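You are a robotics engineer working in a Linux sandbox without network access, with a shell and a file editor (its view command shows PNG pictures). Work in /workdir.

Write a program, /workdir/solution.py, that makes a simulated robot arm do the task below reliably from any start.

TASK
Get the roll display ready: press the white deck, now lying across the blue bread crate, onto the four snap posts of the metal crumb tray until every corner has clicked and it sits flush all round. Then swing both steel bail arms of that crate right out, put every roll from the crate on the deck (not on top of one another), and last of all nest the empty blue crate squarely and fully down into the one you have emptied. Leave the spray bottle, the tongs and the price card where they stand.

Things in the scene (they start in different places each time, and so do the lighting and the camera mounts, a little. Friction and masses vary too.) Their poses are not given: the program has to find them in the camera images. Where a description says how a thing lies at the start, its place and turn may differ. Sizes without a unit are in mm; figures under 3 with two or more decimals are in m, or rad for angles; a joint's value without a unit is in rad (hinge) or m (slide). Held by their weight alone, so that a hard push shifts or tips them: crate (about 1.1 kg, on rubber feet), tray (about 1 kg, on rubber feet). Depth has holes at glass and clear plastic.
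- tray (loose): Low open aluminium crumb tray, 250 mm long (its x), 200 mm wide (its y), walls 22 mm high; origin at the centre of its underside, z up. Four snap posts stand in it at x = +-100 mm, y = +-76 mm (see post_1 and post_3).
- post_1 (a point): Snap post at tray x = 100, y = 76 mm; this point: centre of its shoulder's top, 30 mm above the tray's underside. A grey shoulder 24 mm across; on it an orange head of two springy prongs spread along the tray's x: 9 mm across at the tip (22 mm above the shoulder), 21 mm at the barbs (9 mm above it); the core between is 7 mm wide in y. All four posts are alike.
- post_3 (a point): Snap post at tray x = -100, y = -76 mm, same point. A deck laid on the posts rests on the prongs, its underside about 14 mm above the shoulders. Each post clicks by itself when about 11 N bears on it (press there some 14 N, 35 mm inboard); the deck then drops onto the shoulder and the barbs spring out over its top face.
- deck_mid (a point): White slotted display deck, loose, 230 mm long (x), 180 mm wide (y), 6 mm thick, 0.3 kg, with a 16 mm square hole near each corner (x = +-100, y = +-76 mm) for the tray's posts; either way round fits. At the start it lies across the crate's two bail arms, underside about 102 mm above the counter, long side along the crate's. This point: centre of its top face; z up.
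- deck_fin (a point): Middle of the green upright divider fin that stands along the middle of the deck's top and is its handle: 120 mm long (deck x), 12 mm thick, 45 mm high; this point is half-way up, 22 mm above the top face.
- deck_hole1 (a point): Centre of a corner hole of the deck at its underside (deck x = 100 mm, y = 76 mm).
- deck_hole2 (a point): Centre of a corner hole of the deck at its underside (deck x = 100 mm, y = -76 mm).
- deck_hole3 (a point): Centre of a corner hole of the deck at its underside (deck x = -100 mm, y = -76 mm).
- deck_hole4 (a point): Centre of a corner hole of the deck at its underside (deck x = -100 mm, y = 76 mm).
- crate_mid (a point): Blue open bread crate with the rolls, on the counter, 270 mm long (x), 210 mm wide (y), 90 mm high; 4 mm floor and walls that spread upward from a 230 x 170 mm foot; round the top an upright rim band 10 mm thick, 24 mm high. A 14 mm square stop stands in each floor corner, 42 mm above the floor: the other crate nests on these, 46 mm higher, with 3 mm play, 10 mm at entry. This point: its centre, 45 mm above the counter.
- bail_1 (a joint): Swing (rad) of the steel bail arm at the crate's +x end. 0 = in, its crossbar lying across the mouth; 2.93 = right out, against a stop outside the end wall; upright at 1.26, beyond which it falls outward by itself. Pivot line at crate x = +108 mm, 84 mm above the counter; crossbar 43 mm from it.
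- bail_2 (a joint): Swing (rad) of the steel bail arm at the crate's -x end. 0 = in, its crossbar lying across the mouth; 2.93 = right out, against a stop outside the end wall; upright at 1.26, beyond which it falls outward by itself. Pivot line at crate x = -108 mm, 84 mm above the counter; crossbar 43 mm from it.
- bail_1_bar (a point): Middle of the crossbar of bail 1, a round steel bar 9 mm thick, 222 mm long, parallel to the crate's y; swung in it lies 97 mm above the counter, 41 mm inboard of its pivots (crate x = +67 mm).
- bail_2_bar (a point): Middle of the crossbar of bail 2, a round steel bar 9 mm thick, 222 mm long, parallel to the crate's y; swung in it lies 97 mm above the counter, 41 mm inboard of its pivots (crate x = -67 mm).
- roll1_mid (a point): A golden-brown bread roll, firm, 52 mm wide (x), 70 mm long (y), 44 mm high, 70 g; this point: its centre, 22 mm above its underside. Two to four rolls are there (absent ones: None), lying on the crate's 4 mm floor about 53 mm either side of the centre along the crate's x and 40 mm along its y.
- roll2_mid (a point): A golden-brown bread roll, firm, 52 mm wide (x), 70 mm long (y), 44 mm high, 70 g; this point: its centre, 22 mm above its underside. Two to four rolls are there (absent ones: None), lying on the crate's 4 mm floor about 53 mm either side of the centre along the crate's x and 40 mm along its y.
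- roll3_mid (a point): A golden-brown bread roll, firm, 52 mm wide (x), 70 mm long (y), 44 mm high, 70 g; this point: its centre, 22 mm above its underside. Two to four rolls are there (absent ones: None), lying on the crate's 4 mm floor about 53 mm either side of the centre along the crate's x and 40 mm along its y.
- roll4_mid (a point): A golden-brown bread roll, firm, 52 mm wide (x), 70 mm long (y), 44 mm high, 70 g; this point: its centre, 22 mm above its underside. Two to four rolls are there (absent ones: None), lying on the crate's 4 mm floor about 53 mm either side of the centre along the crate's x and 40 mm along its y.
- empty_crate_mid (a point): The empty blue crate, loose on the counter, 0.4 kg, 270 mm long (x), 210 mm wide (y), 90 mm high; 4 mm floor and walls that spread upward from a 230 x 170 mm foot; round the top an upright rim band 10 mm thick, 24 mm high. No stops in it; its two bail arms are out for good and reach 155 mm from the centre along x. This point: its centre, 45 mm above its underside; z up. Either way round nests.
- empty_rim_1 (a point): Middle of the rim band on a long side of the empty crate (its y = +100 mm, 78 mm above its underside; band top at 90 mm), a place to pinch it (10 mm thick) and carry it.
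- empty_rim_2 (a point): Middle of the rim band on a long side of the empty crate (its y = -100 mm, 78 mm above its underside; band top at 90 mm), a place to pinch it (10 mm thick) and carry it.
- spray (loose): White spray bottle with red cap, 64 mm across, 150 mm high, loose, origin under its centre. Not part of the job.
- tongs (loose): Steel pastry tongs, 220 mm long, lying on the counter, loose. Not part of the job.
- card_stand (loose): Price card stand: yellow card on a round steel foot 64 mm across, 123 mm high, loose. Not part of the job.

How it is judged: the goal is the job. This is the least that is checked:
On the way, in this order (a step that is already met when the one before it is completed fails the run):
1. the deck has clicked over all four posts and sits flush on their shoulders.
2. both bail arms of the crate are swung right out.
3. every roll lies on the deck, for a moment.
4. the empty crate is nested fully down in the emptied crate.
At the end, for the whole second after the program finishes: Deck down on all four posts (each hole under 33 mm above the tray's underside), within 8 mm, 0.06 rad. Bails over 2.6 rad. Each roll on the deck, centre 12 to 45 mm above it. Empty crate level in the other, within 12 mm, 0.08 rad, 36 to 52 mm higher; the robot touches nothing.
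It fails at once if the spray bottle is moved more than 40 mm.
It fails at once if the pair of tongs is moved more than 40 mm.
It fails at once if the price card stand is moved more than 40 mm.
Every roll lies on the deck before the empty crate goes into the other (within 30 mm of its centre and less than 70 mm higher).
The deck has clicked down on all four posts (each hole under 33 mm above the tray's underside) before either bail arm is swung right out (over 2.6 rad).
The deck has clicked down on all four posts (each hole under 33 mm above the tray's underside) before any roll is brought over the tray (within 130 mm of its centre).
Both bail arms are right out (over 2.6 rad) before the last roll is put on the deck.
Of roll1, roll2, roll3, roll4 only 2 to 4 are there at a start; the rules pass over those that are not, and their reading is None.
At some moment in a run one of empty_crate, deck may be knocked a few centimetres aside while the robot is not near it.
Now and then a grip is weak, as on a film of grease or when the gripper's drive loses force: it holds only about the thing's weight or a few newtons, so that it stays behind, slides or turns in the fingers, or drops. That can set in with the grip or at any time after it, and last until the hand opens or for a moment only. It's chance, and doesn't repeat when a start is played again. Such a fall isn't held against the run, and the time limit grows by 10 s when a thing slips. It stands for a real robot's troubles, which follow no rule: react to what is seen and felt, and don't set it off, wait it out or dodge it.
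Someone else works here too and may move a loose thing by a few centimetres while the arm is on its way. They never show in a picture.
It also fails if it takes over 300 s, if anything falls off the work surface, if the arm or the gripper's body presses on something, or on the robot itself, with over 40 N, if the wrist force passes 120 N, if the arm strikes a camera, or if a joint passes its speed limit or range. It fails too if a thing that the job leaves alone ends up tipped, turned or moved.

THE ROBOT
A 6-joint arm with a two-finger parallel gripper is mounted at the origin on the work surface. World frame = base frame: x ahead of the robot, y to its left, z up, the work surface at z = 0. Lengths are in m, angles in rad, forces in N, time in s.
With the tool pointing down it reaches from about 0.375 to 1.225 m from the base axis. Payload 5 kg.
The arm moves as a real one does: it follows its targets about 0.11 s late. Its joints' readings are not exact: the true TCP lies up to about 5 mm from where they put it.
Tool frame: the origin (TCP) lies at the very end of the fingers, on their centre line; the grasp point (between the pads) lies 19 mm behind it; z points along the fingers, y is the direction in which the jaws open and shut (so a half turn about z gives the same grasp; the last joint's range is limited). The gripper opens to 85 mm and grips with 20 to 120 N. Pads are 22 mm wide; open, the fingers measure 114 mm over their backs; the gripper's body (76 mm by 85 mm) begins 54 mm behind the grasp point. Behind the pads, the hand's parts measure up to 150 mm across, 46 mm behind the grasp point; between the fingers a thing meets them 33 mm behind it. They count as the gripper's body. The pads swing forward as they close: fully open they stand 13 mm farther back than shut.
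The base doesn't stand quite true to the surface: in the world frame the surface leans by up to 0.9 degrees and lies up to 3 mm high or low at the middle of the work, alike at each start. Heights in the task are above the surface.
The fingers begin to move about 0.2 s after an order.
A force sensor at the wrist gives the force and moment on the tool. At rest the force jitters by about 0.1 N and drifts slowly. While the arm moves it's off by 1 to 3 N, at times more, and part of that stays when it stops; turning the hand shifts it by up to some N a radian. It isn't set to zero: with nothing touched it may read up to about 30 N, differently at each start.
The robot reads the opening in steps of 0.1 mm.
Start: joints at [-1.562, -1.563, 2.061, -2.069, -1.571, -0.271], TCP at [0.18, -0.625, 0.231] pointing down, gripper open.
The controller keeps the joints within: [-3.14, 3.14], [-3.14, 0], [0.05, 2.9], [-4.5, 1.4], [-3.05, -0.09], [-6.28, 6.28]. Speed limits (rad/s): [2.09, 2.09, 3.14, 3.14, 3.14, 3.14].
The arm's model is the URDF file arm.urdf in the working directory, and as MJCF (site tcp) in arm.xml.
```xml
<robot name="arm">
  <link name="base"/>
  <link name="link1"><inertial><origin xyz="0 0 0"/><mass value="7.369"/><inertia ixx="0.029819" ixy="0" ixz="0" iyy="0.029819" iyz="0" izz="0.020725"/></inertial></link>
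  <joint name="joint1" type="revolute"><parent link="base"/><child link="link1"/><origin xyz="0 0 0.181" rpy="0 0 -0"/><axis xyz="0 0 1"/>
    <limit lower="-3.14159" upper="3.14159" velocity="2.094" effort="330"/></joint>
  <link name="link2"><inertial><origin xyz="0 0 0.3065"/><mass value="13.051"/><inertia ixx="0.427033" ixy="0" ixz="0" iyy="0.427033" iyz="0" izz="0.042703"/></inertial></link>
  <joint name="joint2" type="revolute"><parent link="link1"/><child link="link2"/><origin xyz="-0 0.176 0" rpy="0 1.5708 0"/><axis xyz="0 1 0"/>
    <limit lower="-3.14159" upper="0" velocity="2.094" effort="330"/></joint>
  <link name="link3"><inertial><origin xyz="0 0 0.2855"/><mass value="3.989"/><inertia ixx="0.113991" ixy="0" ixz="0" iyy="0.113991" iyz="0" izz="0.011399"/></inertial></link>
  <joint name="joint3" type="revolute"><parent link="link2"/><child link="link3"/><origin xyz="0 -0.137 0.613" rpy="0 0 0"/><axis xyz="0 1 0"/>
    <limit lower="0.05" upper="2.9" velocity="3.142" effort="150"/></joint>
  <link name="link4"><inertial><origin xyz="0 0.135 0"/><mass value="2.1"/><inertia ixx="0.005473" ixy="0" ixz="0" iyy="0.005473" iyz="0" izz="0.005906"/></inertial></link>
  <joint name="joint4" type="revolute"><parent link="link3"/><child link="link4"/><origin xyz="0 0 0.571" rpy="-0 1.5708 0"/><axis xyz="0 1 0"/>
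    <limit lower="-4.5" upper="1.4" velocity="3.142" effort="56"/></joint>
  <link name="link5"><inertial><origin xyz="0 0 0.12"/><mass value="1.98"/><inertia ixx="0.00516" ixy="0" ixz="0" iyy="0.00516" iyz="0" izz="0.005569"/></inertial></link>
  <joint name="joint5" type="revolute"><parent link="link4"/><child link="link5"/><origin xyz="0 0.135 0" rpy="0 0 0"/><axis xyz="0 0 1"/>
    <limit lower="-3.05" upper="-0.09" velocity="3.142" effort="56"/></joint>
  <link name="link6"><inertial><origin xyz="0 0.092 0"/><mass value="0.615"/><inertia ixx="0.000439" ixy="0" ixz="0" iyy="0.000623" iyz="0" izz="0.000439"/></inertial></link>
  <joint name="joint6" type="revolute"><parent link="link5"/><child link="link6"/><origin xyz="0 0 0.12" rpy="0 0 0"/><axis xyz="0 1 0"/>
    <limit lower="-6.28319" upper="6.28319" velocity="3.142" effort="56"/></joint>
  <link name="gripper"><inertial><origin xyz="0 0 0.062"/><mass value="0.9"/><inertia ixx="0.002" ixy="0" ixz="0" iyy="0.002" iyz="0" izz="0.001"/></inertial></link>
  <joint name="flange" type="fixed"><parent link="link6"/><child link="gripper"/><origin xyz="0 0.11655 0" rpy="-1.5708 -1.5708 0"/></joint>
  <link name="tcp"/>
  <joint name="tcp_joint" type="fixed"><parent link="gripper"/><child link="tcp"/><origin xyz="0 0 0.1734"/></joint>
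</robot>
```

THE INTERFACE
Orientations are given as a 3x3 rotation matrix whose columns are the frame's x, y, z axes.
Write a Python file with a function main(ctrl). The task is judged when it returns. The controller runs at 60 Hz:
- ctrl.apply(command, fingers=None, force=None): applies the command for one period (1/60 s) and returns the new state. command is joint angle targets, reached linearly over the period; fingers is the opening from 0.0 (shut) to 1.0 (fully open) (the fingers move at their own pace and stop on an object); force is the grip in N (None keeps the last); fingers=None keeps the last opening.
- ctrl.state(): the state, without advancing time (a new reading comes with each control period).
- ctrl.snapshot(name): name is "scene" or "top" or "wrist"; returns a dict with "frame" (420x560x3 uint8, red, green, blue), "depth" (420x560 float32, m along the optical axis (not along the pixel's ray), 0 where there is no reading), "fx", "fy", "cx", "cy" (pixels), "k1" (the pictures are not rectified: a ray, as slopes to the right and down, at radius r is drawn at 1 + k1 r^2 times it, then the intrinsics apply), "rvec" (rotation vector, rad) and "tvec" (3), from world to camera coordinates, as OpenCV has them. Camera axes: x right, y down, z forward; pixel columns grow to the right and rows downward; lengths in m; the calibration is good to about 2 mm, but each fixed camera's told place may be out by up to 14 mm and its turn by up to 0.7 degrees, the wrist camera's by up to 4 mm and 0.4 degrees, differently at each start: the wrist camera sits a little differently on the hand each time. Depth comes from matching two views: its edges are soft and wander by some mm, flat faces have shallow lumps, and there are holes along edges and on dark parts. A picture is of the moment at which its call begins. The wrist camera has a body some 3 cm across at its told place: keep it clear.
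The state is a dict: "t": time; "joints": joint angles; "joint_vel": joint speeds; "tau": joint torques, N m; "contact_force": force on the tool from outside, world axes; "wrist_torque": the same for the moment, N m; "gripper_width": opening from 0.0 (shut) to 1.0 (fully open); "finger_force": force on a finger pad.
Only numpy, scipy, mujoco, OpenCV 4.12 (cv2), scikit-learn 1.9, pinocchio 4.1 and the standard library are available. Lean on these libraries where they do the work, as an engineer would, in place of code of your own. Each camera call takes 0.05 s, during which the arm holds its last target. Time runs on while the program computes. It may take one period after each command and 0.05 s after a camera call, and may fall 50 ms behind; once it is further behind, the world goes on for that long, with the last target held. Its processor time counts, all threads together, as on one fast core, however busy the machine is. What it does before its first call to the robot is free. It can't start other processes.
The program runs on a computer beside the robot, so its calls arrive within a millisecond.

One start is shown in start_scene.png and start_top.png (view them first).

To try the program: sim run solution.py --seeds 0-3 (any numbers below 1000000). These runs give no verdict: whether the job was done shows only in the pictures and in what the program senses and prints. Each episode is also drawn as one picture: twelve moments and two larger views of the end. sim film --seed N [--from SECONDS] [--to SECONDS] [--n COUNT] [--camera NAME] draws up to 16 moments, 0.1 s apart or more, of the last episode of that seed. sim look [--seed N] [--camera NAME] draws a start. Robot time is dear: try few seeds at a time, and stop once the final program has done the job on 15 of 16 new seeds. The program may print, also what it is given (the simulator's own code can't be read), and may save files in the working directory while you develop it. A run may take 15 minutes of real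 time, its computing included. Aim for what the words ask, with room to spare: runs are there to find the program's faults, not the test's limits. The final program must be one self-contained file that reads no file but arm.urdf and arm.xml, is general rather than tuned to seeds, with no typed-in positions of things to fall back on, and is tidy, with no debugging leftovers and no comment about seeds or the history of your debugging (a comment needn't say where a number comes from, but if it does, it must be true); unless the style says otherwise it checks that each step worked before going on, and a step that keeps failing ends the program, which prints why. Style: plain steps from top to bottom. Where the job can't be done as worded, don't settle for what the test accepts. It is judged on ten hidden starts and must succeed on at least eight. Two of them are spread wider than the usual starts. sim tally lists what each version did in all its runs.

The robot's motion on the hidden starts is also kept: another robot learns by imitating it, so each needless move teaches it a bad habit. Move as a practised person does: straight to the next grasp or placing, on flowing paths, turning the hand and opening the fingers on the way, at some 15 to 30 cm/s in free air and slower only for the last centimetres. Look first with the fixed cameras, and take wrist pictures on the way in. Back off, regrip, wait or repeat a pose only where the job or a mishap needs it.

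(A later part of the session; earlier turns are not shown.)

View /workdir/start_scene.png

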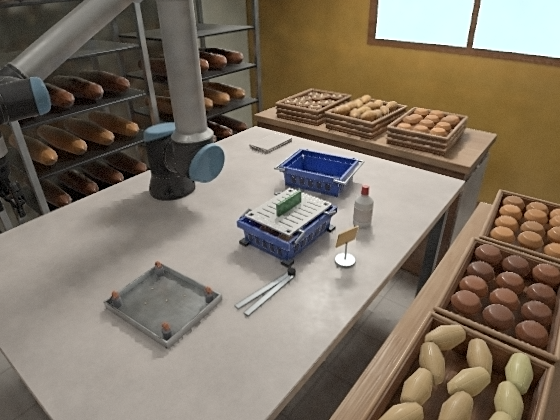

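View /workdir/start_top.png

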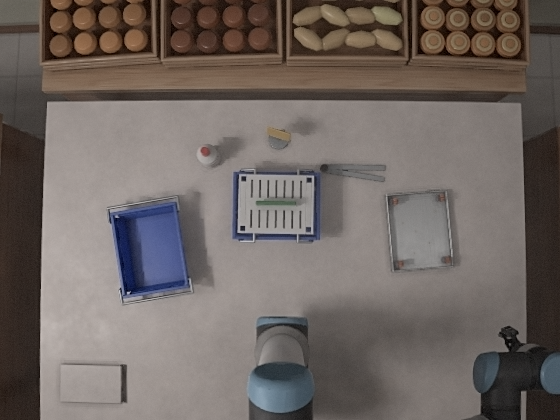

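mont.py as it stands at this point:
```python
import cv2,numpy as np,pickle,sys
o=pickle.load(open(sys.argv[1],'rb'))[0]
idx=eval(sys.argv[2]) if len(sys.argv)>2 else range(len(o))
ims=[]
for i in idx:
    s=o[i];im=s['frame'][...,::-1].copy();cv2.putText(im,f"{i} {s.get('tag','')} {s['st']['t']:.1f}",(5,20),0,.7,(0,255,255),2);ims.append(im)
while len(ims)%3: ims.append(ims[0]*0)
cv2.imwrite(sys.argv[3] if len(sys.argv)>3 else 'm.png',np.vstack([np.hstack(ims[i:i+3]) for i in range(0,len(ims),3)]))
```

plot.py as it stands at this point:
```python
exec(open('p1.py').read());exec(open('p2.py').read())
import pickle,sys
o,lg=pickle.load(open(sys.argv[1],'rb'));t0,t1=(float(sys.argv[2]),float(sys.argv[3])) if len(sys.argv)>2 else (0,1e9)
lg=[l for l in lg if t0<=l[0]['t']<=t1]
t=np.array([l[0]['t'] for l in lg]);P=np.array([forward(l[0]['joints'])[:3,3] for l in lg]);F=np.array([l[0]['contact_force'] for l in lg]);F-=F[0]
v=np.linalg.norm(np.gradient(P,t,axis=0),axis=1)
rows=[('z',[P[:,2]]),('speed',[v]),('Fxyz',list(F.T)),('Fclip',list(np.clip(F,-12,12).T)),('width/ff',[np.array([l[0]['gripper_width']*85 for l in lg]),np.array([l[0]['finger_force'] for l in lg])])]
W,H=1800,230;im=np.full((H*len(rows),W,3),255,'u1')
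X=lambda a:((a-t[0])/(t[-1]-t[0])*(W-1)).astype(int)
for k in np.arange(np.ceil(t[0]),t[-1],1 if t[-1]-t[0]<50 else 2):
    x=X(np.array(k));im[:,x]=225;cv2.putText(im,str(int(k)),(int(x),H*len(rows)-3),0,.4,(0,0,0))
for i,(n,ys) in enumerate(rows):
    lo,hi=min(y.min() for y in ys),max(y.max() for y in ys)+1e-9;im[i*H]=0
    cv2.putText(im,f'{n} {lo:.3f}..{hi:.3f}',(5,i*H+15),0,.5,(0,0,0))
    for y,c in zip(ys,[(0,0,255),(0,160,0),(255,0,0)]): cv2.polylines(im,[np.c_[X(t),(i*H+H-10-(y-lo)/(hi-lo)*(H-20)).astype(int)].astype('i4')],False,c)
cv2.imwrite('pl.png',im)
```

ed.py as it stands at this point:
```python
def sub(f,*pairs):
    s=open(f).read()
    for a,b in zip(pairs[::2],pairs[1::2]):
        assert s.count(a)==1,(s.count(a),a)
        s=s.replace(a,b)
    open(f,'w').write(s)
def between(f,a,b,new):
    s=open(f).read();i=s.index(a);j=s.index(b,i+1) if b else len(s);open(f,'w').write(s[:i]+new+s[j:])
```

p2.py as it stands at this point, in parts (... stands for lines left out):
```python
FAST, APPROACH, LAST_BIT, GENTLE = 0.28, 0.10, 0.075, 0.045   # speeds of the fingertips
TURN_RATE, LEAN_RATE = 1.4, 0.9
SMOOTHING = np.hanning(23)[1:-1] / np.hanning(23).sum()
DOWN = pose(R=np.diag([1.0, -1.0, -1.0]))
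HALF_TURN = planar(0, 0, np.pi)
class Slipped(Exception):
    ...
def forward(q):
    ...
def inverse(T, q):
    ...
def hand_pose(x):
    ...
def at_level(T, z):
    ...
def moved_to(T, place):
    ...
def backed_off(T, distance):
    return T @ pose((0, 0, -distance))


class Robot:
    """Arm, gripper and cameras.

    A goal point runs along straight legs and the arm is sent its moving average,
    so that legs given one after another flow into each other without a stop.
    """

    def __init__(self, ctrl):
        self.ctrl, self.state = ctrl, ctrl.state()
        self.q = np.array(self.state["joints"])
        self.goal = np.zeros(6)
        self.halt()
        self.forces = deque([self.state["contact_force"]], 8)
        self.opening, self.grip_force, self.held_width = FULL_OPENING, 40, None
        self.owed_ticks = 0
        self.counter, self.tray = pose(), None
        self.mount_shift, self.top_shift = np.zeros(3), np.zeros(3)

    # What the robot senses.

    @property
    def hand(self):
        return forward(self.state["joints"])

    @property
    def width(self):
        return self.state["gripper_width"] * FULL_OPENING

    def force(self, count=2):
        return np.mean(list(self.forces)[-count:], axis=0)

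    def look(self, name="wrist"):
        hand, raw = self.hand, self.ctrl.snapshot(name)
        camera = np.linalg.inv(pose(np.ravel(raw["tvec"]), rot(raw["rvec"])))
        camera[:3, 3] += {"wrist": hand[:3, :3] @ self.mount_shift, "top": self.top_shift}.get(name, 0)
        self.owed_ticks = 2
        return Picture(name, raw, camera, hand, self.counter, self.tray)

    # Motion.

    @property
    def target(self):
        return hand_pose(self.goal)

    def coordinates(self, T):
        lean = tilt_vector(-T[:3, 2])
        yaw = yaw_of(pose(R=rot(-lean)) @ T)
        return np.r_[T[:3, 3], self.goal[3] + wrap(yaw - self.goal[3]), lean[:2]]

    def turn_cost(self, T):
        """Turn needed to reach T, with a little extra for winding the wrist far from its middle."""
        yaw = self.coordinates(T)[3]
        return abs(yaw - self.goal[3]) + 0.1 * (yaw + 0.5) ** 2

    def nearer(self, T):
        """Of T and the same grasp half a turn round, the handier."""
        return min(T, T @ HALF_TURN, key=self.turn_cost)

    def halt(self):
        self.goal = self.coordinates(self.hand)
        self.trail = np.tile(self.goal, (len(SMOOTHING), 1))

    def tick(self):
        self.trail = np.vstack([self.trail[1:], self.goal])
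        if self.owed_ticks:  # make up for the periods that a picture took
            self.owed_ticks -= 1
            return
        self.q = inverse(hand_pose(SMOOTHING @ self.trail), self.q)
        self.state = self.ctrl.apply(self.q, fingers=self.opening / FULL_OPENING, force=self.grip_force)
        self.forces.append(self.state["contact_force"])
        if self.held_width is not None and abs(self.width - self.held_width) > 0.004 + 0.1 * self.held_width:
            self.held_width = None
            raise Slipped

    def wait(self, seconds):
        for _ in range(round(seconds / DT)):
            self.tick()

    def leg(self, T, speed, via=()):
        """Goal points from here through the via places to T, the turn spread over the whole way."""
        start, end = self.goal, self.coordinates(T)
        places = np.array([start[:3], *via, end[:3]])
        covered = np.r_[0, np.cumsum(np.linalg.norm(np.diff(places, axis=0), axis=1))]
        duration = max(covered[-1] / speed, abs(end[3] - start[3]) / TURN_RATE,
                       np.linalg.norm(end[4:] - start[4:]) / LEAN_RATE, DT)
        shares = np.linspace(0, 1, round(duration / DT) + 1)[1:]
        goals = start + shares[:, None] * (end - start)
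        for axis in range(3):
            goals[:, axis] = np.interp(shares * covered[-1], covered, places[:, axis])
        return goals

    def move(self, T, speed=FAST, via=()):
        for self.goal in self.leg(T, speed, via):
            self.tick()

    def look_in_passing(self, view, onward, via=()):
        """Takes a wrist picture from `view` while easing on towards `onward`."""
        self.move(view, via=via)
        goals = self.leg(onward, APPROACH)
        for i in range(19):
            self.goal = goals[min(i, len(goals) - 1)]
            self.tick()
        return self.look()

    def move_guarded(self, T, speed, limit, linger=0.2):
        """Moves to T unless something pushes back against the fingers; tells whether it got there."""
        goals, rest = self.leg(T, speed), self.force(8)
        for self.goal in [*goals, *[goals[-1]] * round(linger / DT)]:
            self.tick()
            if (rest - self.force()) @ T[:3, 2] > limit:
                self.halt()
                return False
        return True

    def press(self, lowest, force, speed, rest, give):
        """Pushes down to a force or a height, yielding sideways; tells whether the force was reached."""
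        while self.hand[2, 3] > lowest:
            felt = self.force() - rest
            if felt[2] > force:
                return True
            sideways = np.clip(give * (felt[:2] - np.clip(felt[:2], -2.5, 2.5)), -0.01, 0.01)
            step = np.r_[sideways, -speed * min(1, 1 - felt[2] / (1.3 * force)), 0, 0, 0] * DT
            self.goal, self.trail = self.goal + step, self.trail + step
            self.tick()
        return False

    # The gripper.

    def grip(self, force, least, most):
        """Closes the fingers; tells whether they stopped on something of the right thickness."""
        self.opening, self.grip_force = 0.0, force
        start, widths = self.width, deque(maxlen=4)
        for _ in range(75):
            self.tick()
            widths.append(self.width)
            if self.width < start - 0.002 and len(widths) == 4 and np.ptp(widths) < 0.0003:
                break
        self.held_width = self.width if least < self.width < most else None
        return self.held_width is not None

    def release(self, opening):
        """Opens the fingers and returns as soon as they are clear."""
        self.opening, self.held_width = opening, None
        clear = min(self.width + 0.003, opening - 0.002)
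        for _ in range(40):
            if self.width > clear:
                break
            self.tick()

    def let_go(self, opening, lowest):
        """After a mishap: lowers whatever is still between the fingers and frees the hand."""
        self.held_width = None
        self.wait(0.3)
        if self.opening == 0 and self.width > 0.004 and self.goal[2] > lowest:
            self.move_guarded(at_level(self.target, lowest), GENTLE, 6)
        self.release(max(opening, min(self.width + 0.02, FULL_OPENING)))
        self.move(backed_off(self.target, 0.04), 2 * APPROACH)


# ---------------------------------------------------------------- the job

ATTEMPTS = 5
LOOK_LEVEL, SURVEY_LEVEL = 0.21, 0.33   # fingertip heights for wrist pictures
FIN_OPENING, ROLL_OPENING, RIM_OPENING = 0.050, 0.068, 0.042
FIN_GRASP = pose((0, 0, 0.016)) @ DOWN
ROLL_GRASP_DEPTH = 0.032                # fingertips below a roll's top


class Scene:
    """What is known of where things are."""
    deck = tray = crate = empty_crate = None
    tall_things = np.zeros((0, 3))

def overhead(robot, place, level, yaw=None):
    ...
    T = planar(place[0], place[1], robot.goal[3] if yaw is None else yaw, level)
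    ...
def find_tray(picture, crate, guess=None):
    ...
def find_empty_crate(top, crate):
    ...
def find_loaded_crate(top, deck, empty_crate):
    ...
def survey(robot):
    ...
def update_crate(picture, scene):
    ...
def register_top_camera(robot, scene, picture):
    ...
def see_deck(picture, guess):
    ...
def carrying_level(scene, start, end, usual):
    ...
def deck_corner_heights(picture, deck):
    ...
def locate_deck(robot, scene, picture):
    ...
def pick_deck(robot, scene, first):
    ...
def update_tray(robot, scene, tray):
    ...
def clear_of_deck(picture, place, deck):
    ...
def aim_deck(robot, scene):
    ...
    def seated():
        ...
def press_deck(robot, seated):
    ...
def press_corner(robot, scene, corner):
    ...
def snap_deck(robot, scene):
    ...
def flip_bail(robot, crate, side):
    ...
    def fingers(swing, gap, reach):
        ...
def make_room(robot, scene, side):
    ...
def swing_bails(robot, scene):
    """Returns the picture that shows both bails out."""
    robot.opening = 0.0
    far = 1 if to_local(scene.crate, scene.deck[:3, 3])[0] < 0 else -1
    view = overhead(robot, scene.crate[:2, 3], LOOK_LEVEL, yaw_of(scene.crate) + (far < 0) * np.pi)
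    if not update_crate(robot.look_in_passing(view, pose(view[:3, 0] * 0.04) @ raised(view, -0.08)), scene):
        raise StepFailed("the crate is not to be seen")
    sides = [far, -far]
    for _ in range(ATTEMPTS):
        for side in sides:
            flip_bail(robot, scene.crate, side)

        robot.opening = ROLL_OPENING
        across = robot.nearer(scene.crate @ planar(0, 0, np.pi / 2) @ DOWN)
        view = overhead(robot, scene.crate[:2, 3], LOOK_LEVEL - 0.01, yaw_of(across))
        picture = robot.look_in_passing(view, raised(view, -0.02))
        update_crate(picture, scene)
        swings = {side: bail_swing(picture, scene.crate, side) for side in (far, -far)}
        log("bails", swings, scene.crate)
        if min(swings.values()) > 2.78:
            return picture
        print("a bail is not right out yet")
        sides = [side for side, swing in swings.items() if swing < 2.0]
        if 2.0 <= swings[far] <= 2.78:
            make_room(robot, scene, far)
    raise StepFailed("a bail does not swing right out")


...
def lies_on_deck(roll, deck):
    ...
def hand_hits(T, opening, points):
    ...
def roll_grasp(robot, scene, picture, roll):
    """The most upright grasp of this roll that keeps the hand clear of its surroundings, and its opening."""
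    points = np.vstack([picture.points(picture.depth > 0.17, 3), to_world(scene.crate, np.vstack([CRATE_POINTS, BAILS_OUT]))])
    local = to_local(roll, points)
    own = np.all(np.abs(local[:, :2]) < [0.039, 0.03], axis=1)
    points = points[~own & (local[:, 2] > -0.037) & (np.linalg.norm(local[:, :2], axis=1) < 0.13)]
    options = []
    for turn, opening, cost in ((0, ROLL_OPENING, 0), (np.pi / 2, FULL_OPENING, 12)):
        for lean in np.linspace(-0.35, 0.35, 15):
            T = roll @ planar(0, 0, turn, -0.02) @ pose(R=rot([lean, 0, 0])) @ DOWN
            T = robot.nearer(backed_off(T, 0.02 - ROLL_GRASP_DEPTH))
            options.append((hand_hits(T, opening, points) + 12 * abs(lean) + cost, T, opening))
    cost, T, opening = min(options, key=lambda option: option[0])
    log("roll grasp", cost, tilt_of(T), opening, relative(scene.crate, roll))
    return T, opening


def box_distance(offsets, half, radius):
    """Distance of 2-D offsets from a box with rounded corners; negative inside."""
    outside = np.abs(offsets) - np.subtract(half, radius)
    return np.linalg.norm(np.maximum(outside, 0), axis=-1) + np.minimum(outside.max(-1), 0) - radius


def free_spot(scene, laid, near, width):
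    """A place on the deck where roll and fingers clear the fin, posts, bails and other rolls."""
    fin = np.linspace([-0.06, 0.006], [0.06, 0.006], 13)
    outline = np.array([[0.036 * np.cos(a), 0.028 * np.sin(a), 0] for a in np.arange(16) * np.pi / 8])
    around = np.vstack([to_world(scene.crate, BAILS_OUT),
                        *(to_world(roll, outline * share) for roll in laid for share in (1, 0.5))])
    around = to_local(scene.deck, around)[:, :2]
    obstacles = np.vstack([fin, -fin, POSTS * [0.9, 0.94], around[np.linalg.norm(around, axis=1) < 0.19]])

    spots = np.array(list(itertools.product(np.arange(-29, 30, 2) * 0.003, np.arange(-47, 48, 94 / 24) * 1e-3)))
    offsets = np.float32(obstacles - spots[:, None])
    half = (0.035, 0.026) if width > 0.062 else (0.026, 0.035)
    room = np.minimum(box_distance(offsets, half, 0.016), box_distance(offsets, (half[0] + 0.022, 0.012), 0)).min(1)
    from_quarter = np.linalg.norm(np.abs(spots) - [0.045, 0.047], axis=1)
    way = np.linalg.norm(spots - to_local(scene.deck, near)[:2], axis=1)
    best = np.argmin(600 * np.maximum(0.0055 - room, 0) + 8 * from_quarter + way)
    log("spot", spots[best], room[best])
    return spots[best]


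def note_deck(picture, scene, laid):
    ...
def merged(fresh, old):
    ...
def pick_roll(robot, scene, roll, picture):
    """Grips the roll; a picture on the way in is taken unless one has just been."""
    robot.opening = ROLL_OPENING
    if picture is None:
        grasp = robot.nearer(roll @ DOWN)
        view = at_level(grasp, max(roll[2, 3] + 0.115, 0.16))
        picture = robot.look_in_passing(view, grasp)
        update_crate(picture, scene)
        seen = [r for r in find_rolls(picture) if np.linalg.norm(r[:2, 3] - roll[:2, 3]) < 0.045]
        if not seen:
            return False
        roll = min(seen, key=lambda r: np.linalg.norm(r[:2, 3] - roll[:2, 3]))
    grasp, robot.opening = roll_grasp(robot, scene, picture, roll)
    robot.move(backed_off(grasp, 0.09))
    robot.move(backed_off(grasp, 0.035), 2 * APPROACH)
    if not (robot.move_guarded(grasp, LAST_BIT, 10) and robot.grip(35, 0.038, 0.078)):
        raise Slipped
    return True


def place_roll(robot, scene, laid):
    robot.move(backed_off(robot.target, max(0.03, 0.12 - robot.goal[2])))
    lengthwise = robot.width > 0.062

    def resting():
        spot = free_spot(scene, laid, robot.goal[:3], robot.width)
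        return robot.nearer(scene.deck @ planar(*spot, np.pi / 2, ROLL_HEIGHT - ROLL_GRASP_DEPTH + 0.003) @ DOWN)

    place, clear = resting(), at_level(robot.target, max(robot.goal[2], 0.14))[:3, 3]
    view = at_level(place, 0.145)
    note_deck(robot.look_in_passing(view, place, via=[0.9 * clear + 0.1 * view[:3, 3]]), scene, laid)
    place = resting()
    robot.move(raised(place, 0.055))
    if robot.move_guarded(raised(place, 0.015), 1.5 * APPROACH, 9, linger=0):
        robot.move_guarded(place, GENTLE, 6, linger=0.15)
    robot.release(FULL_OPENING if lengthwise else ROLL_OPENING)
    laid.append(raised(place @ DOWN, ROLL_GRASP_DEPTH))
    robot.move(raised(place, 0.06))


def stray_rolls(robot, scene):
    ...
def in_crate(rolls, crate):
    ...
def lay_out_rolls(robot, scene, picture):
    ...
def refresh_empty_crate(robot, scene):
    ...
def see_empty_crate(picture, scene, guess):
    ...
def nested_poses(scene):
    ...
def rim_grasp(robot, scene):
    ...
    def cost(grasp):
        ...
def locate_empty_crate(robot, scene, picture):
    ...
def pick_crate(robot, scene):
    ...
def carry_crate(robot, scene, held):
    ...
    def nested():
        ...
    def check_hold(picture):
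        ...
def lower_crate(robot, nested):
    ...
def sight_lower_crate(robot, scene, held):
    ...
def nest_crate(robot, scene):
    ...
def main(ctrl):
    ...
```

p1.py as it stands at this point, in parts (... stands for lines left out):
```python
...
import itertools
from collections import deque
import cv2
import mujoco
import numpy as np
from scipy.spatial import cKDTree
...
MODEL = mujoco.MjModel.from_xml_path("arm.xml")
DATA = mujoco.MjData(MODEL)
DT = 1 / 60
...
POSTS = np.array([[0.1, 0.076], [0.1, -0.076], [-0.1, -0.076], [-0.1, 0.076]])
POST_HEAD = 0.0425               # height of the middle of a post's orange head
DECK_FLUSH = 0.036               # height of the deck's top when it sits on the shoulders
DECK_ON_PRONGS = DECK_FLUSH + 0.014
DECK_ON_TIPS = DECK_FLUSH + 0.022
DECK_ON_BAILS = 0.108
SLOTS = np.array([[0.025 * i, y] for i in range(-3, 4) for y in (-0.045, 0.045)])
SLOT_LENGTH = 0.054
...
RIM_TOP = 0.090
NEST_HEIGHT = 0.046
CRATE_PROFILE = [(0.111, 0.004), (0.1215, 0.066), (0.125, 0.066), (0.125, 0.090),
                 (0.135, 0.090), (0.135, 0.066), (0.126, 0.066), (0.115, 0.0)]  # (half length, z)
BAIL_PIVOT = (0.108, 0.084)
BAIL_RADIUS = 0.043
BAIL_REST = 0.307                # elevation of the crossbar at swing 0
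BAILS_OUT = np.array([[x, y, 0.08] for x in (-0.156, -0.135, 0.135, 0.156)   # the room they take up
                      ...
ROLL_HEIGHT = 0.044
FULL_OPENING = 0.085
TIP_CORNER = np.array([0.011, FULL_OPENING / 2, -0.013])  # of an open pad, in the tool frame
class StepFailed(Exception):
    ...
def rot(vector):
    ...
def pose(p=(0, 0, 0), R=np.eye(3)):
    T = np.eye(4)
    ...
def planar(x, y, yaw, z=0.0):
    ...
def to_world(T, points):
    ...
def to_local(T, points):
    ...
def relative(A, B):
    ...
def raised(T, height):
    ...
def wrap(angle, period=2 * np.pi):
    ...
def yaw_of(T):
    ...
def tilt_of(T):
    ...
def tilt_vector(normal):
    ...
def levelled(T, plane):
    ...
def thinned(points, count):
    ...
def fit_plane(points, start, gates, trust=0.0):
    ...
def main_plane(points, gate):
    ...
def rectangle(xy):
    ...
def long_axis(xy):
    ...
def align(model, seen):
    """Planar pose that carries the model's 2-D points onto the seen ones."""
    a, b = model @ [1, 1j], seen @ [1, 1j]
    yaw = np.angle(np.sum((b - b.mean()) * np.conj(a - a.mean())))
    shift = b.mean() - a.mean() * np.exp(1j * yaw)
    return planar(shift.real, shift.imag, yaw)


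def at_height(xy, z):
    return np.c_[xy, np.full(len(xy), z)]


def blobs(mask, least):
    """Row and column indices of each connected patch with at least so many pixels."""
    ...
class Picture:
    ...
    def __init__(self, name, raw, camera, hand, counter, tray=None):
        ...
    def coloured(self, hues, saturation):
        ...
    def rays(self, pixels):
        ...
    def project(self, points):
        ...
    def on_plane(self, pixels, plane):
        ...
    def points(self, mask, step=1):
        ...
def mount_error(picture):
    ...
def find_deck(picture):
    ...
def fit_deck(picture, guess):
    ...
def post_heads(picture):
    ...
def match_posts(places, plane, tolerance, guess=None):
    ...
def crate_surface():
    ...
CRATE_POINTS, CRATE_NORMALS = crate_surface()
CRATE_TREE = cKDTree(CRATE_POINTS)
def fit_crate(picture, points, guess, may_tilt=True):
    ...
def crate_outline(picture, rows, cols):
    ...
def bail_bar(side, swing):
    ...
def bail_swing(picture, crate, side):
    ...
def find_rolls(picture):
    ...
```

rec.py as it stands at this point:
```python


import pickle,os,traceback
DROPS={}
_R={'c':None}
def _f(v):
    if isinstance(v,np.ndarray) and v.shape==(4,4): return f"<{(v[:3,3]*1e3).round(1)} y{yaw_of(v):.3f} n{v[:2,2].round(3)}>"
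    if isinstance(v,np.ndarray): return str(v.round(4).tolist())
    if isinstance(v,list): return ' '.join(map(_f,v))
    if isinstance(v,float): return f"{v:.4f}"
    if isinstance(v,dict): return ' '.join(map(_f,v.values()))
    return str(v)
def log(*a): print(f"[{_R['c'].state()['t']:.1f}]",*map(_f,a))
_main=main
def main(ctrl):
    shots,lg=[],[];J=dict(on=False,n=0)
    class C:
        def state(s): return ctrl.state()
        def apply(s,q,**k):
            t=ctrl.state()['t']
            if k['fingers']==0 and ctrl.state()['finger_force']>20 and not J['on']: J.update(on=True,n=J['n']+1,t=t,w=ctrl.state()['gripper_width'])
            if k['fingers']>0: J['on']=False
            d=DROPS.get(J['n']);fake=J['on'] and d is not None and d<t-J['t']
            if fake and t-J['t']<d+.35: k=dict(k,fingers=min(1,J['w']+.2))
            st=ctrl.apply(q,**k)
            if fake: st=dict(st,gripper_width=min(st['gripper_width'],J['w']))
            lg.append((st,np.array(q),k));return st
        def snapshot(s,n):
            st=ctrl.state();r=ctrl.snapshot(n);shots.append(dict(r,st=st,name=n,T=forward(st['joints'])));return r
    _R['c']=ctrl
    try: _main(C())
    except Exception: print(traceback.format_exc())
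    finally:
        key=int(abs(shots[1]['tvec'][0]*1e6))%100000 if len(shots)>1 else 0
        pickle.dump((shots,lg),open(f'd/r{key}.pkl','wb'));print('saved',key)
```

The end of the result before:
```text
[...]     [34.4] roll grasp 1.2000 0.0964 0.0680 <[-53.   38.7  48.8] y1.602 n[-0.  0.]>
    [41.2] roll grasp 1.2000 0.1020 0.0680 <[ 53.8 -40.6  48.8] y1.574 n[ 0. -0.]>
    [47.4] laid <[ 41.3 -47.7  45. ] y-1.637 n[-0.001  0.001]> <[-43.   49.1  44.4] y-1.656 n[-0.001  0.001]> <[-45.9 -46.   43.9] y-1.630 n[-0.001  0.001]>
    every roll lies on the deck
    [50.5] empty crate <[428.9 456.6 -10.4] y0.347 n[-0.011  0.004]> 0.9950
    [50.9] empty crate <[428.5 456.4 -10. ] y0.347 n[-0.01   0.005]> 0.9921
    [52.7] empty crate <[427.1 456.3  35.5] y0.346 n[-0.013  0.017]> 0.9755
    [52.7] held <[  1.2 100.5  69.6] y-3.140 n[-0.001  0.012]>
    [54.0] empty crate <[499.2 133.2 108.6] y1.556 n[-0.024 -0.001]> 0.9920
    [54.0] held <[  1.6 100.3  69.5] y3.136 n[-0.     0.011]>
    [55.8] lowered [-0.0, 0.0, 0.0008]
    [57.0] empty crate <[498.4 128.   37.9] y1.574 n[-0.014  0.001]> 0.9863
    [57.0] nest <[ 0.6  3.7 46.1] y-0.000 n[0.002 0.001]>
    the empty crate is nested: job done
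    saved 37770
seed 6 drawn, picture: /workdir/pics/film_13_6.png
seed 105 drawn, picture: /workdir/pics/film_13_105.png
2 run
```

```bash
cd /workdir; python mont.py d/r22973.pkl "[4,5,10,11,12,13]"; python plot.py d/r22973.pkl 22 42
```

View /workdir/m.png

View /workdir/pl.png

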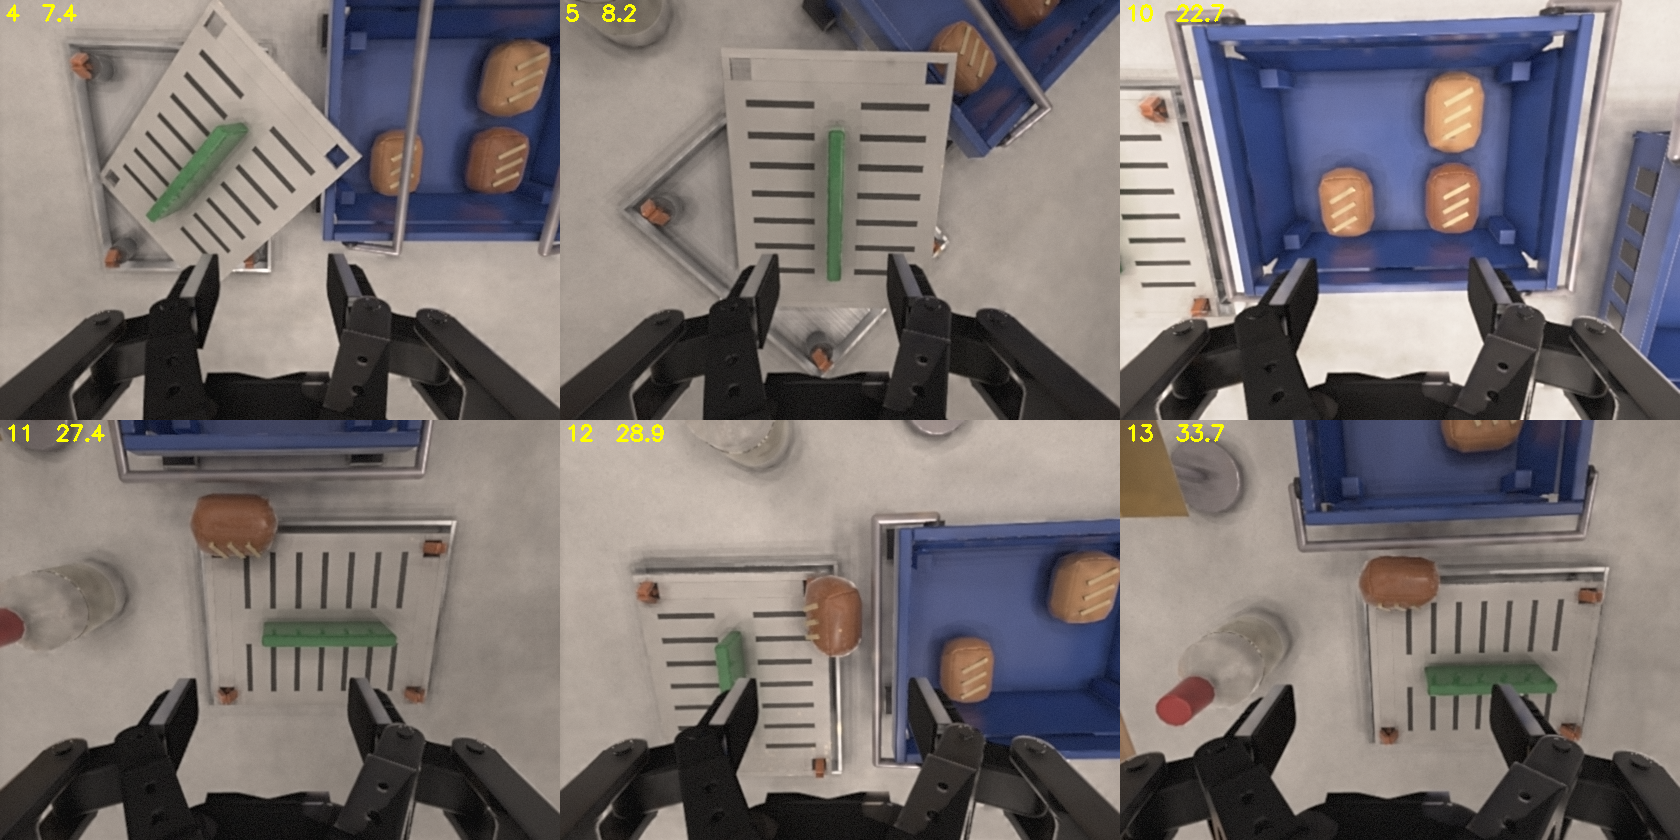

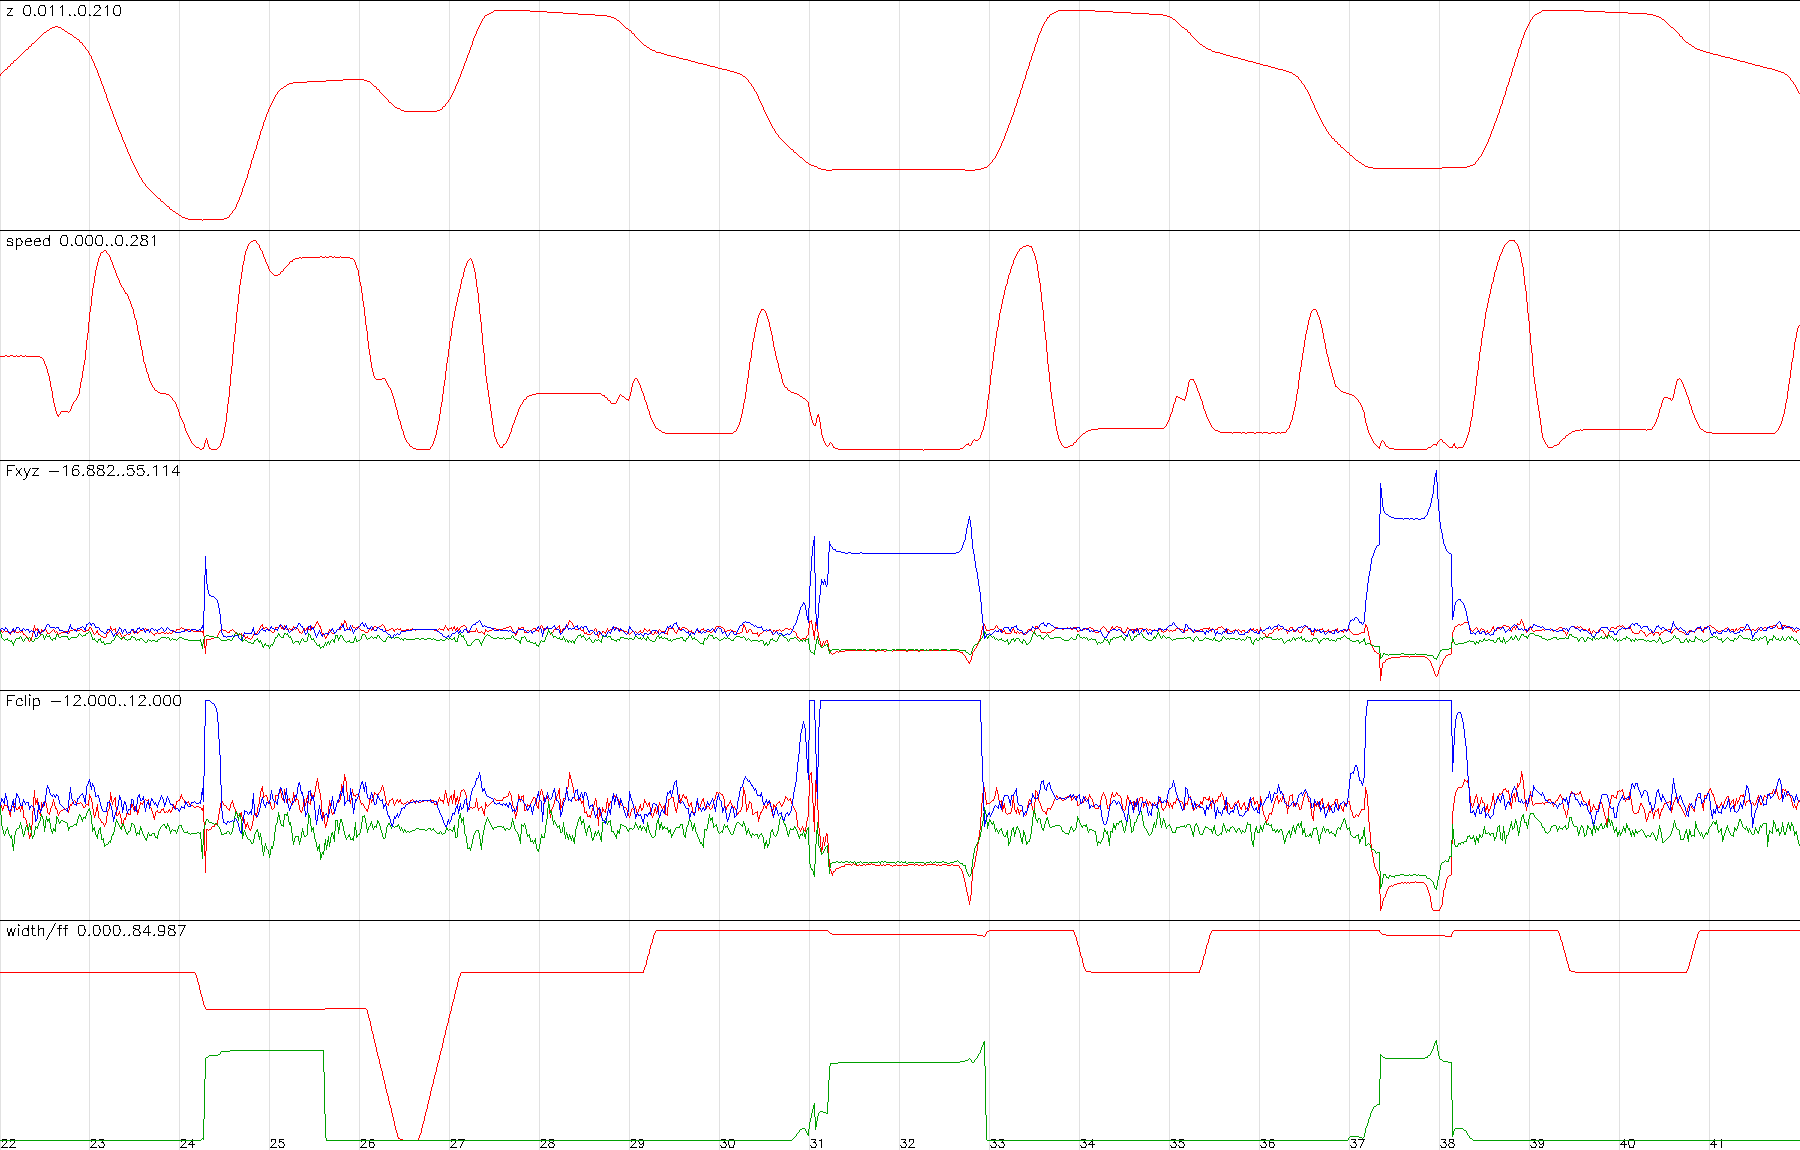

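```bash
cd /workdir; sim film --seed 6 --from 30.4 --to 31.5 --n 6 --camera wrist
```

```text
picture: /workdir/pics/part_0_6.png
```

View /workdir/pics/part_0_6.png

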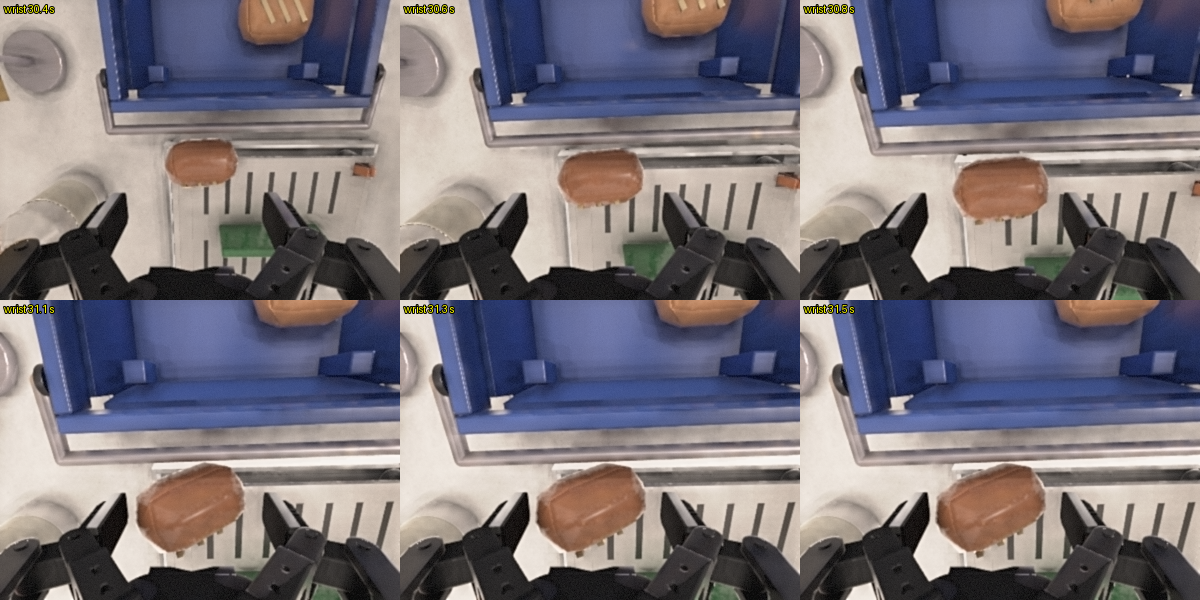

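```bash
cd /workdir; python - <<'E'
from ed import *
sub('p2.py',
'''            options.append((hand_hits(T, opening, points) + 12 * abs(lean) + cost, T, opening))
''','''            tried = sum(np.linalg.norm(T[:3, 3] - old[:3, 3]) < 0.025 and abs(T[:3, 1] @ old[:3, 1]) > 0.99
                        for old in scene.failed_grasps)
            options.append((hand_hits(T, opening, points) + 12 * abs(lean) + cost + 25 * tried, T, opening))
''',
'''robot.grip(35, 0.038, 0.078)):
''','''robot.grip(35, 0.038, 0.0843)):
        scene.failed_grasps.append(grasp)
''',
'''    deck = tray = crate = empty_crate = None
    tall_things = np.zeros((0, 3))
''','''
    def __init__(self):
        self.deck = self.tray = self.crate = self.empty_crate = None
        self.tall_things = np.zeros((0, 3))   # points on the things that a load could brush against
        self.failed_grasps = []
''',
'self.width < start - 0.002 and','self.width < start - 0.0007 and',
'''        if 2.0 <= swings[far] <= 2.78:
''','''        bar = to_local(scene.empty_crate, to_world(scene.crate, BAILS_OUT))[:, :2]
        if 2.0 <= swings[far] <= 2.78 and box_distance(bar, (0.155, 0.115), 0).min() < 0.06:
''',
'''    robot.release(FULL_OPENING if lengthwise else ROLL_OPENING)''','''    robot.release(np.clip(robot.width + 0.014, ROLL_OPENING, FULL_OPENING))''',
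'    lengthwise = robot.width > 0.062\n','',
'clear = min(self.width + 0.003, opening - 0.002)','clear = min(self.width + 0.003, (self.width + opening) / 2)')
s=open('p2.py').read();i=s.index('def box_distance');j=s.index('def free_spot');fn=s[i:j];open('p2.py','w').write(s[:i]+s[j:]);sub('p1.py','def at_height',fn+'def at_height')
s=open('rec.py').read().replace("J.update(on=True,n=J['n']+1,","J.update(on=True,n=J['n']+1,c=J.get('c',0)+(k['force']==120),").replace("d=DROPS.get(J['n']);","d=DROPS.get(J['n']) if k['force']!=120 else DROPS.get('c%d'%J.get('c',0));");open('rec.py','w').write(s)
E
cat p1.py p2.py rec.py > dev.py; cat >> dev.py <<'E'
DROPS={'c2':1.5}
_p=Robot.press
Robot.press=lambda s,l,f,*a: _p(s,l,30 if f==60 else f,*a)
_b=bail_swing;_n=[0]
def bail_swing(*a):
    _n[0]+=1
    return 2.59 if _n[0]==1 else _b(*a)
E
sim run dev.py --seeds 118 | grep -v spot
cat p1.py p2.py rec.py > dev.py; cat >> dev.py <<'E'
DROPS={2:0.05,4:0.75}
_nc=nest_crate
def nest_crate(r,s):
    s.crate=pose((.018,.02,0))@s.crate;_nc(r,s)
_g=Robot.move_guarded;_m=[0]
def _mg(s,T,sp,lim,**k):
    if s.opening==RIM_OPENING and not _m[0]:
        _m[0]=1;T=T@pose((0,.026,0));s.move(backed_off(T,.04))
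    return _g(s,T,sp,lim,**k)
Robot.move_guarded=_mg
E
sim run dev.py --seeds 137 | grep -v spot
```

```text
seed 118: ran (71.86 s, 0.11 s of it while the program computed)
  peaks (forces smoothed over 0.04 s; joint_speed as a share of its limit): {'wrist_N': 66.65, 'joint_speed': 0.61}; upsets: ['tray was moved 15 mm at 6.4 s', 'empty_crate knocked at 25.1 s']
  printed:
    [0.1] top crate <[570.   35.3   5.7] y1.491 n[-0.009  0.004]> deck <[570.5  33.8 113.7] y1.474 n[-0.009  0.004]> mount [0.0024, 0.0015, 0.0007]
    [3.2] top shift [0.004, 0.0025, -0.0107] <[574.   37.8  -5. ] y1.475 n[-0.011 -0.003]> <[573.7  35.6 102.7] y1.474 n[-0.012 -0.005]>
    [6.6] posts [304.2462, 341.56, 338.4982] [[13.0, 12.0], [500.0, 72.0], [465.0, 287.0]] tray <[ 473.5 -353.9   -6. ] y0.124 n[-0.009 -0.001]> was <[ 486.1 -359.    -3.8] y0.125 n[-0.011  0.004]> held <[ 0.7 -0.  16. ] y3.140 n[ 0.002 -0.   ]>
    [8.8] first contact 0.0115 [0.001, -0.0007]
    [8.9] pressed 0.0108 [0.0012, -0.001]
    [9.9] deck <[ 1.1 -1.4 49.7] y3.138 n[ 0.001 -0.   ]> [0.0496, 0.0496, 0.0494, 0.0494]
    not every corner has clicked: pressing those that stand high
    [22.8] deck <[ 0.5 -5.9 36.7] y3.136 n[-0.004 -0.004]> [0.0365, 0.0366, 0.0365, 0.0364]
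    the deck sits flush on all four posts
    [30.9] bails 2.5900 2.9447 <[574.9  37.7  -4.8] y1.478 n[-0.007 -0.001]>
    a bail is not right out yet
    [32.4] empty crate <[386.5 335.7  -8.1] y1.561 n[-0.01  -0.003]> 0.9923
    [32.8] empty crate <[386.2 335.3  -8.1] y1.561 n[-0.009 -0.002]> 0.9903
    [36.8] bails 2.9518 2.9392 <[572.4  59.8  -4.9] y1.408 n[-0.007 -0.001]>
    both bails are right out
    [36.8] rolls 3
    [36.8] roll grasp 1.2000 0.0978 0.0680 <[-51.2  39.   48.8] y1.552 n[-0.  0.]>
    [43.1] roll grasp 1.8000 0.1464 0.0680 <[-54.9 -40.9  48.3] y1.546 n[-0.  0.]>
    [49.9] roll grasp 1.8000 0.1506 0.0680 <[53.6 40.2 48.3] y1.647 n[0. 0.]>
    [56.0] laid <[ 42.6 -45.6  44.2] y-1.622 n[-0.    -0.001]> <[-45.5 -46.1  44. ] y-1.566 n[-0.    -0.001]> <[-42.8  47.3  44.5] y-1.608 n[-0.    -0.001]>
    every roll lies on the deck
    [59.1] empty crate <[390.4 364.3  -8.1] y1.555 n[-0.01  -0.002]> 0.9942
    [59.5] empty crate <[390.2 364.2  -8.1] y1.558 n[-0.01  -0.002]> 0.9862
    [61.3] empty crate <[390.7 364.   33.4] y1.549 n[-0.02  -0.002]> 0.9602
    [61.3] held <[ 0.1 99.1 70.3] y-3.135 n[0.001 0.012]>
    the grip on the empty crate failed: looking where it lies
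    [64.2] empty crate <[524.9 147.1  85.2] y1.429 n[-0.01  -0.005]> 0.9782
    [64.2] nest <[79.7 59.  90.4] y0.022 n[-0.001 -0.   ]>
    the empty crate is not nested: picking it up again
    [64.9] empty crate <[524.1 147.1  84.5] y1.429 n[-0.01  -0.005]> 0.9908
    [65.3] empty crate <[523.9 146.6  84.4] y1.429 n[-0.011 -0.003]> 0.9848
    [66.8] empty crate <[524.  146.4  84.7] y1.425 n[-0.014 -0.004]> 0.9506
    [66.8] held <[ 0.6 99.9 69.6] y-3.137 n[-0.     0.004]>
    [67.5] empty crate <[569.1  62.7 110.4] y1.401 n[-0.022 -0.003]> 0.9638
    [67.5] held <[ 0.4 99.4 70.2] y-3.134 n[0.001 0.011]>
    [69.2] lowered [0.0001, -0.0, 0.0003]
    [70.5] empty crate <[571.6  59.9  41.4] y1.410 n[-0.011 -0.006]> 0.9943
    [70.5] nest <[ 1.  -0.8 46.4] y0.003 n[-0.002  0.   ]>
    the empty crate is nested: job done
    saved 45766
seed 118 drawn, picture: /workdir/pics/film_14_118.png
1 run
seed 137: ran (57.75 s, 0.1 s of it while the program computed)
  peaks (forces smoothed over 0.04 s; joint_speed as a share of its limit): {'wrist_N': 79.5, 'joint_speed': 0.6}; upsets: ['tray was moved 26 mm at 4.0 s', 'empty_crate knocked at 56.1 s']
  printed:
    [0.1] top crate <[493.2  40.9  -9. ] y1.600 n[-0.011 -0.005]> deck <[498.5  39.   99. ] y1.633 n[-0.011 -0.005]> mount [-0.0007, -0.0012, 0.0011]
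    [3.1] top shift [0.0103, -0.0101, 0.0027] <[503.4  30.8  -6.3] y1.602 n[-0.011  0.   ]> <[508.7  30.8 101.3] y1.631 n[-0.011  0.003]>
    [6.5] posts [333.7591, 184.1804, 403.6003] [[33.0, 61.0], [495.0, 245.0], [82.0, 280.0]] tray <[529.3 285.5  -6.7] y-0.054 n[-0.012  0.001]> was <[529.2 283.7  -5.4] y-0.042 n[-0.013 -0.004]> held <[-0.2 -0.1 15.7] y-3.139 n[ 0. -0.]>
    [10.1] first contact 0.0014 [0.0005, 0.0002]
    [10.8] pressed -0.0095 [0.0011, 0.0004]
    [11.9] deck <[-0.8  0.7 36.5] y-3.141 n[-0.002  0.001]> [0.0364, 0.0364, 0.0367, 0.0367]
    the deck sits flush on all four posts
    [19.1] bails 2.9344 2.8310 <[505.8  32.8  -6.2] y1.603 n[-0.015 -0.001]>
    both bails are right out
    [19.1] rolls 2
    [19.1] roll grasp 2.4000 0.1993 0.0680 <[-56.2  37.7  48.6] y1.537 n[-0.  0.]>
    the grip on a roll failed: looking where it lies
    [23.4] roll grasp 1.8000 0.1442 0.0680 <[-54.4  37.5  48.8] y1.571 n[-0.  0.]>
    [29.7] roll grasp 1.2000 0.1008 0.0680 <[-50.5 -42.3  48.6] y1.655 n[-0. -0.]>
    the grip on a roll failed: looking where it lies
    [35.2] roll grasp 12.6000 0.0374 0.0850 <[86.2 -6.8 55.1] y1.519 n[ 0. -0.]>
    [38.9] deck by posts <[525.7 283.3  29.3] y3.090 n[-0.011  0.003]> <[526.6 289.8  30.1] y3.083 n[-0.011 -0.001]>
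    [40.9] laid <[42.5 46.9 44.4] y-1.622 n[-0.     0.002]> <[-50.3  51.5  51.1] y-0.021 n[-0.     0.002]>
    every roll lies on the deck
    [43.7] empty crate <[ 460.9 -354.2   -6.7] y0.147 n[-0.016 -0.003]> 0.9968
    [44.1] empty crate <[ 460.7 -354.1   -6.7] y0.146 n[-0.017 -0.002]> 0.9958
    the grip on the empty crate failed: looking where it lies
    [46.3] empty crate <[ 462.  -354.7   -6.8] y0.149 n[-0.015 -0.004]> 1.0000
    [46.3] nest <[-402.5   72.7   -0.9] y-1.456 n[-0.006  0.004]>
    the empty crate is not nested: picking it up again
    [46.9] empty crate <[ 461.4 -355.    -6.8] y0.147 n[-0.016 -0.002]> 0.9992
    [47.3] empty crate <[ 461.1 -354.7   -6.6] y0.147 n[-0.016 -0.002]> 0.9966
    [49.1] empty crate <[ 460.4 -354.1   34.8] y0.145 n[-0.013 -0.014]> 0.9946
    [49.1] held <[-0.6 99.5 69.7] y0.002 n[0.   0.01]>
    [50.5] empty crate <[520.5  42.9 110.1] y1.579 n[-0.001  0.001]> 0.9015
    [50.5] held <[-0.2 99.5 69.6] y0.001 n[-0.001  0.01 ]>
    [51.0] lowered [-0.0003, 0.0001, 0.043]
    the empty crate sticks on the way down: looking at the other again
    [53.2] empty crate <[506.7  35.9 159.4] y1.600 n[-0.007 -0.001]> 0.9430
    [53.2] held <[-0.5 99.4 69.6] y0.003 n[0.   0.01]>
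    [55.1] lowered [-0.0003, 0.0001, 0.0001]
    [56.4] empty crate <[503.6  30.4  39.3] y1.601 n[-0.011 -0.004]> 0.9957
    [56.4] nest <[-5.2 -1.2 45.4] y-0.001 n[-0.003 -0.006]>
    the empty crate is nested: job done
    saved 39841
seed 137 drawn, picture: /workdir/pics/film_15_137.png
1 run
```

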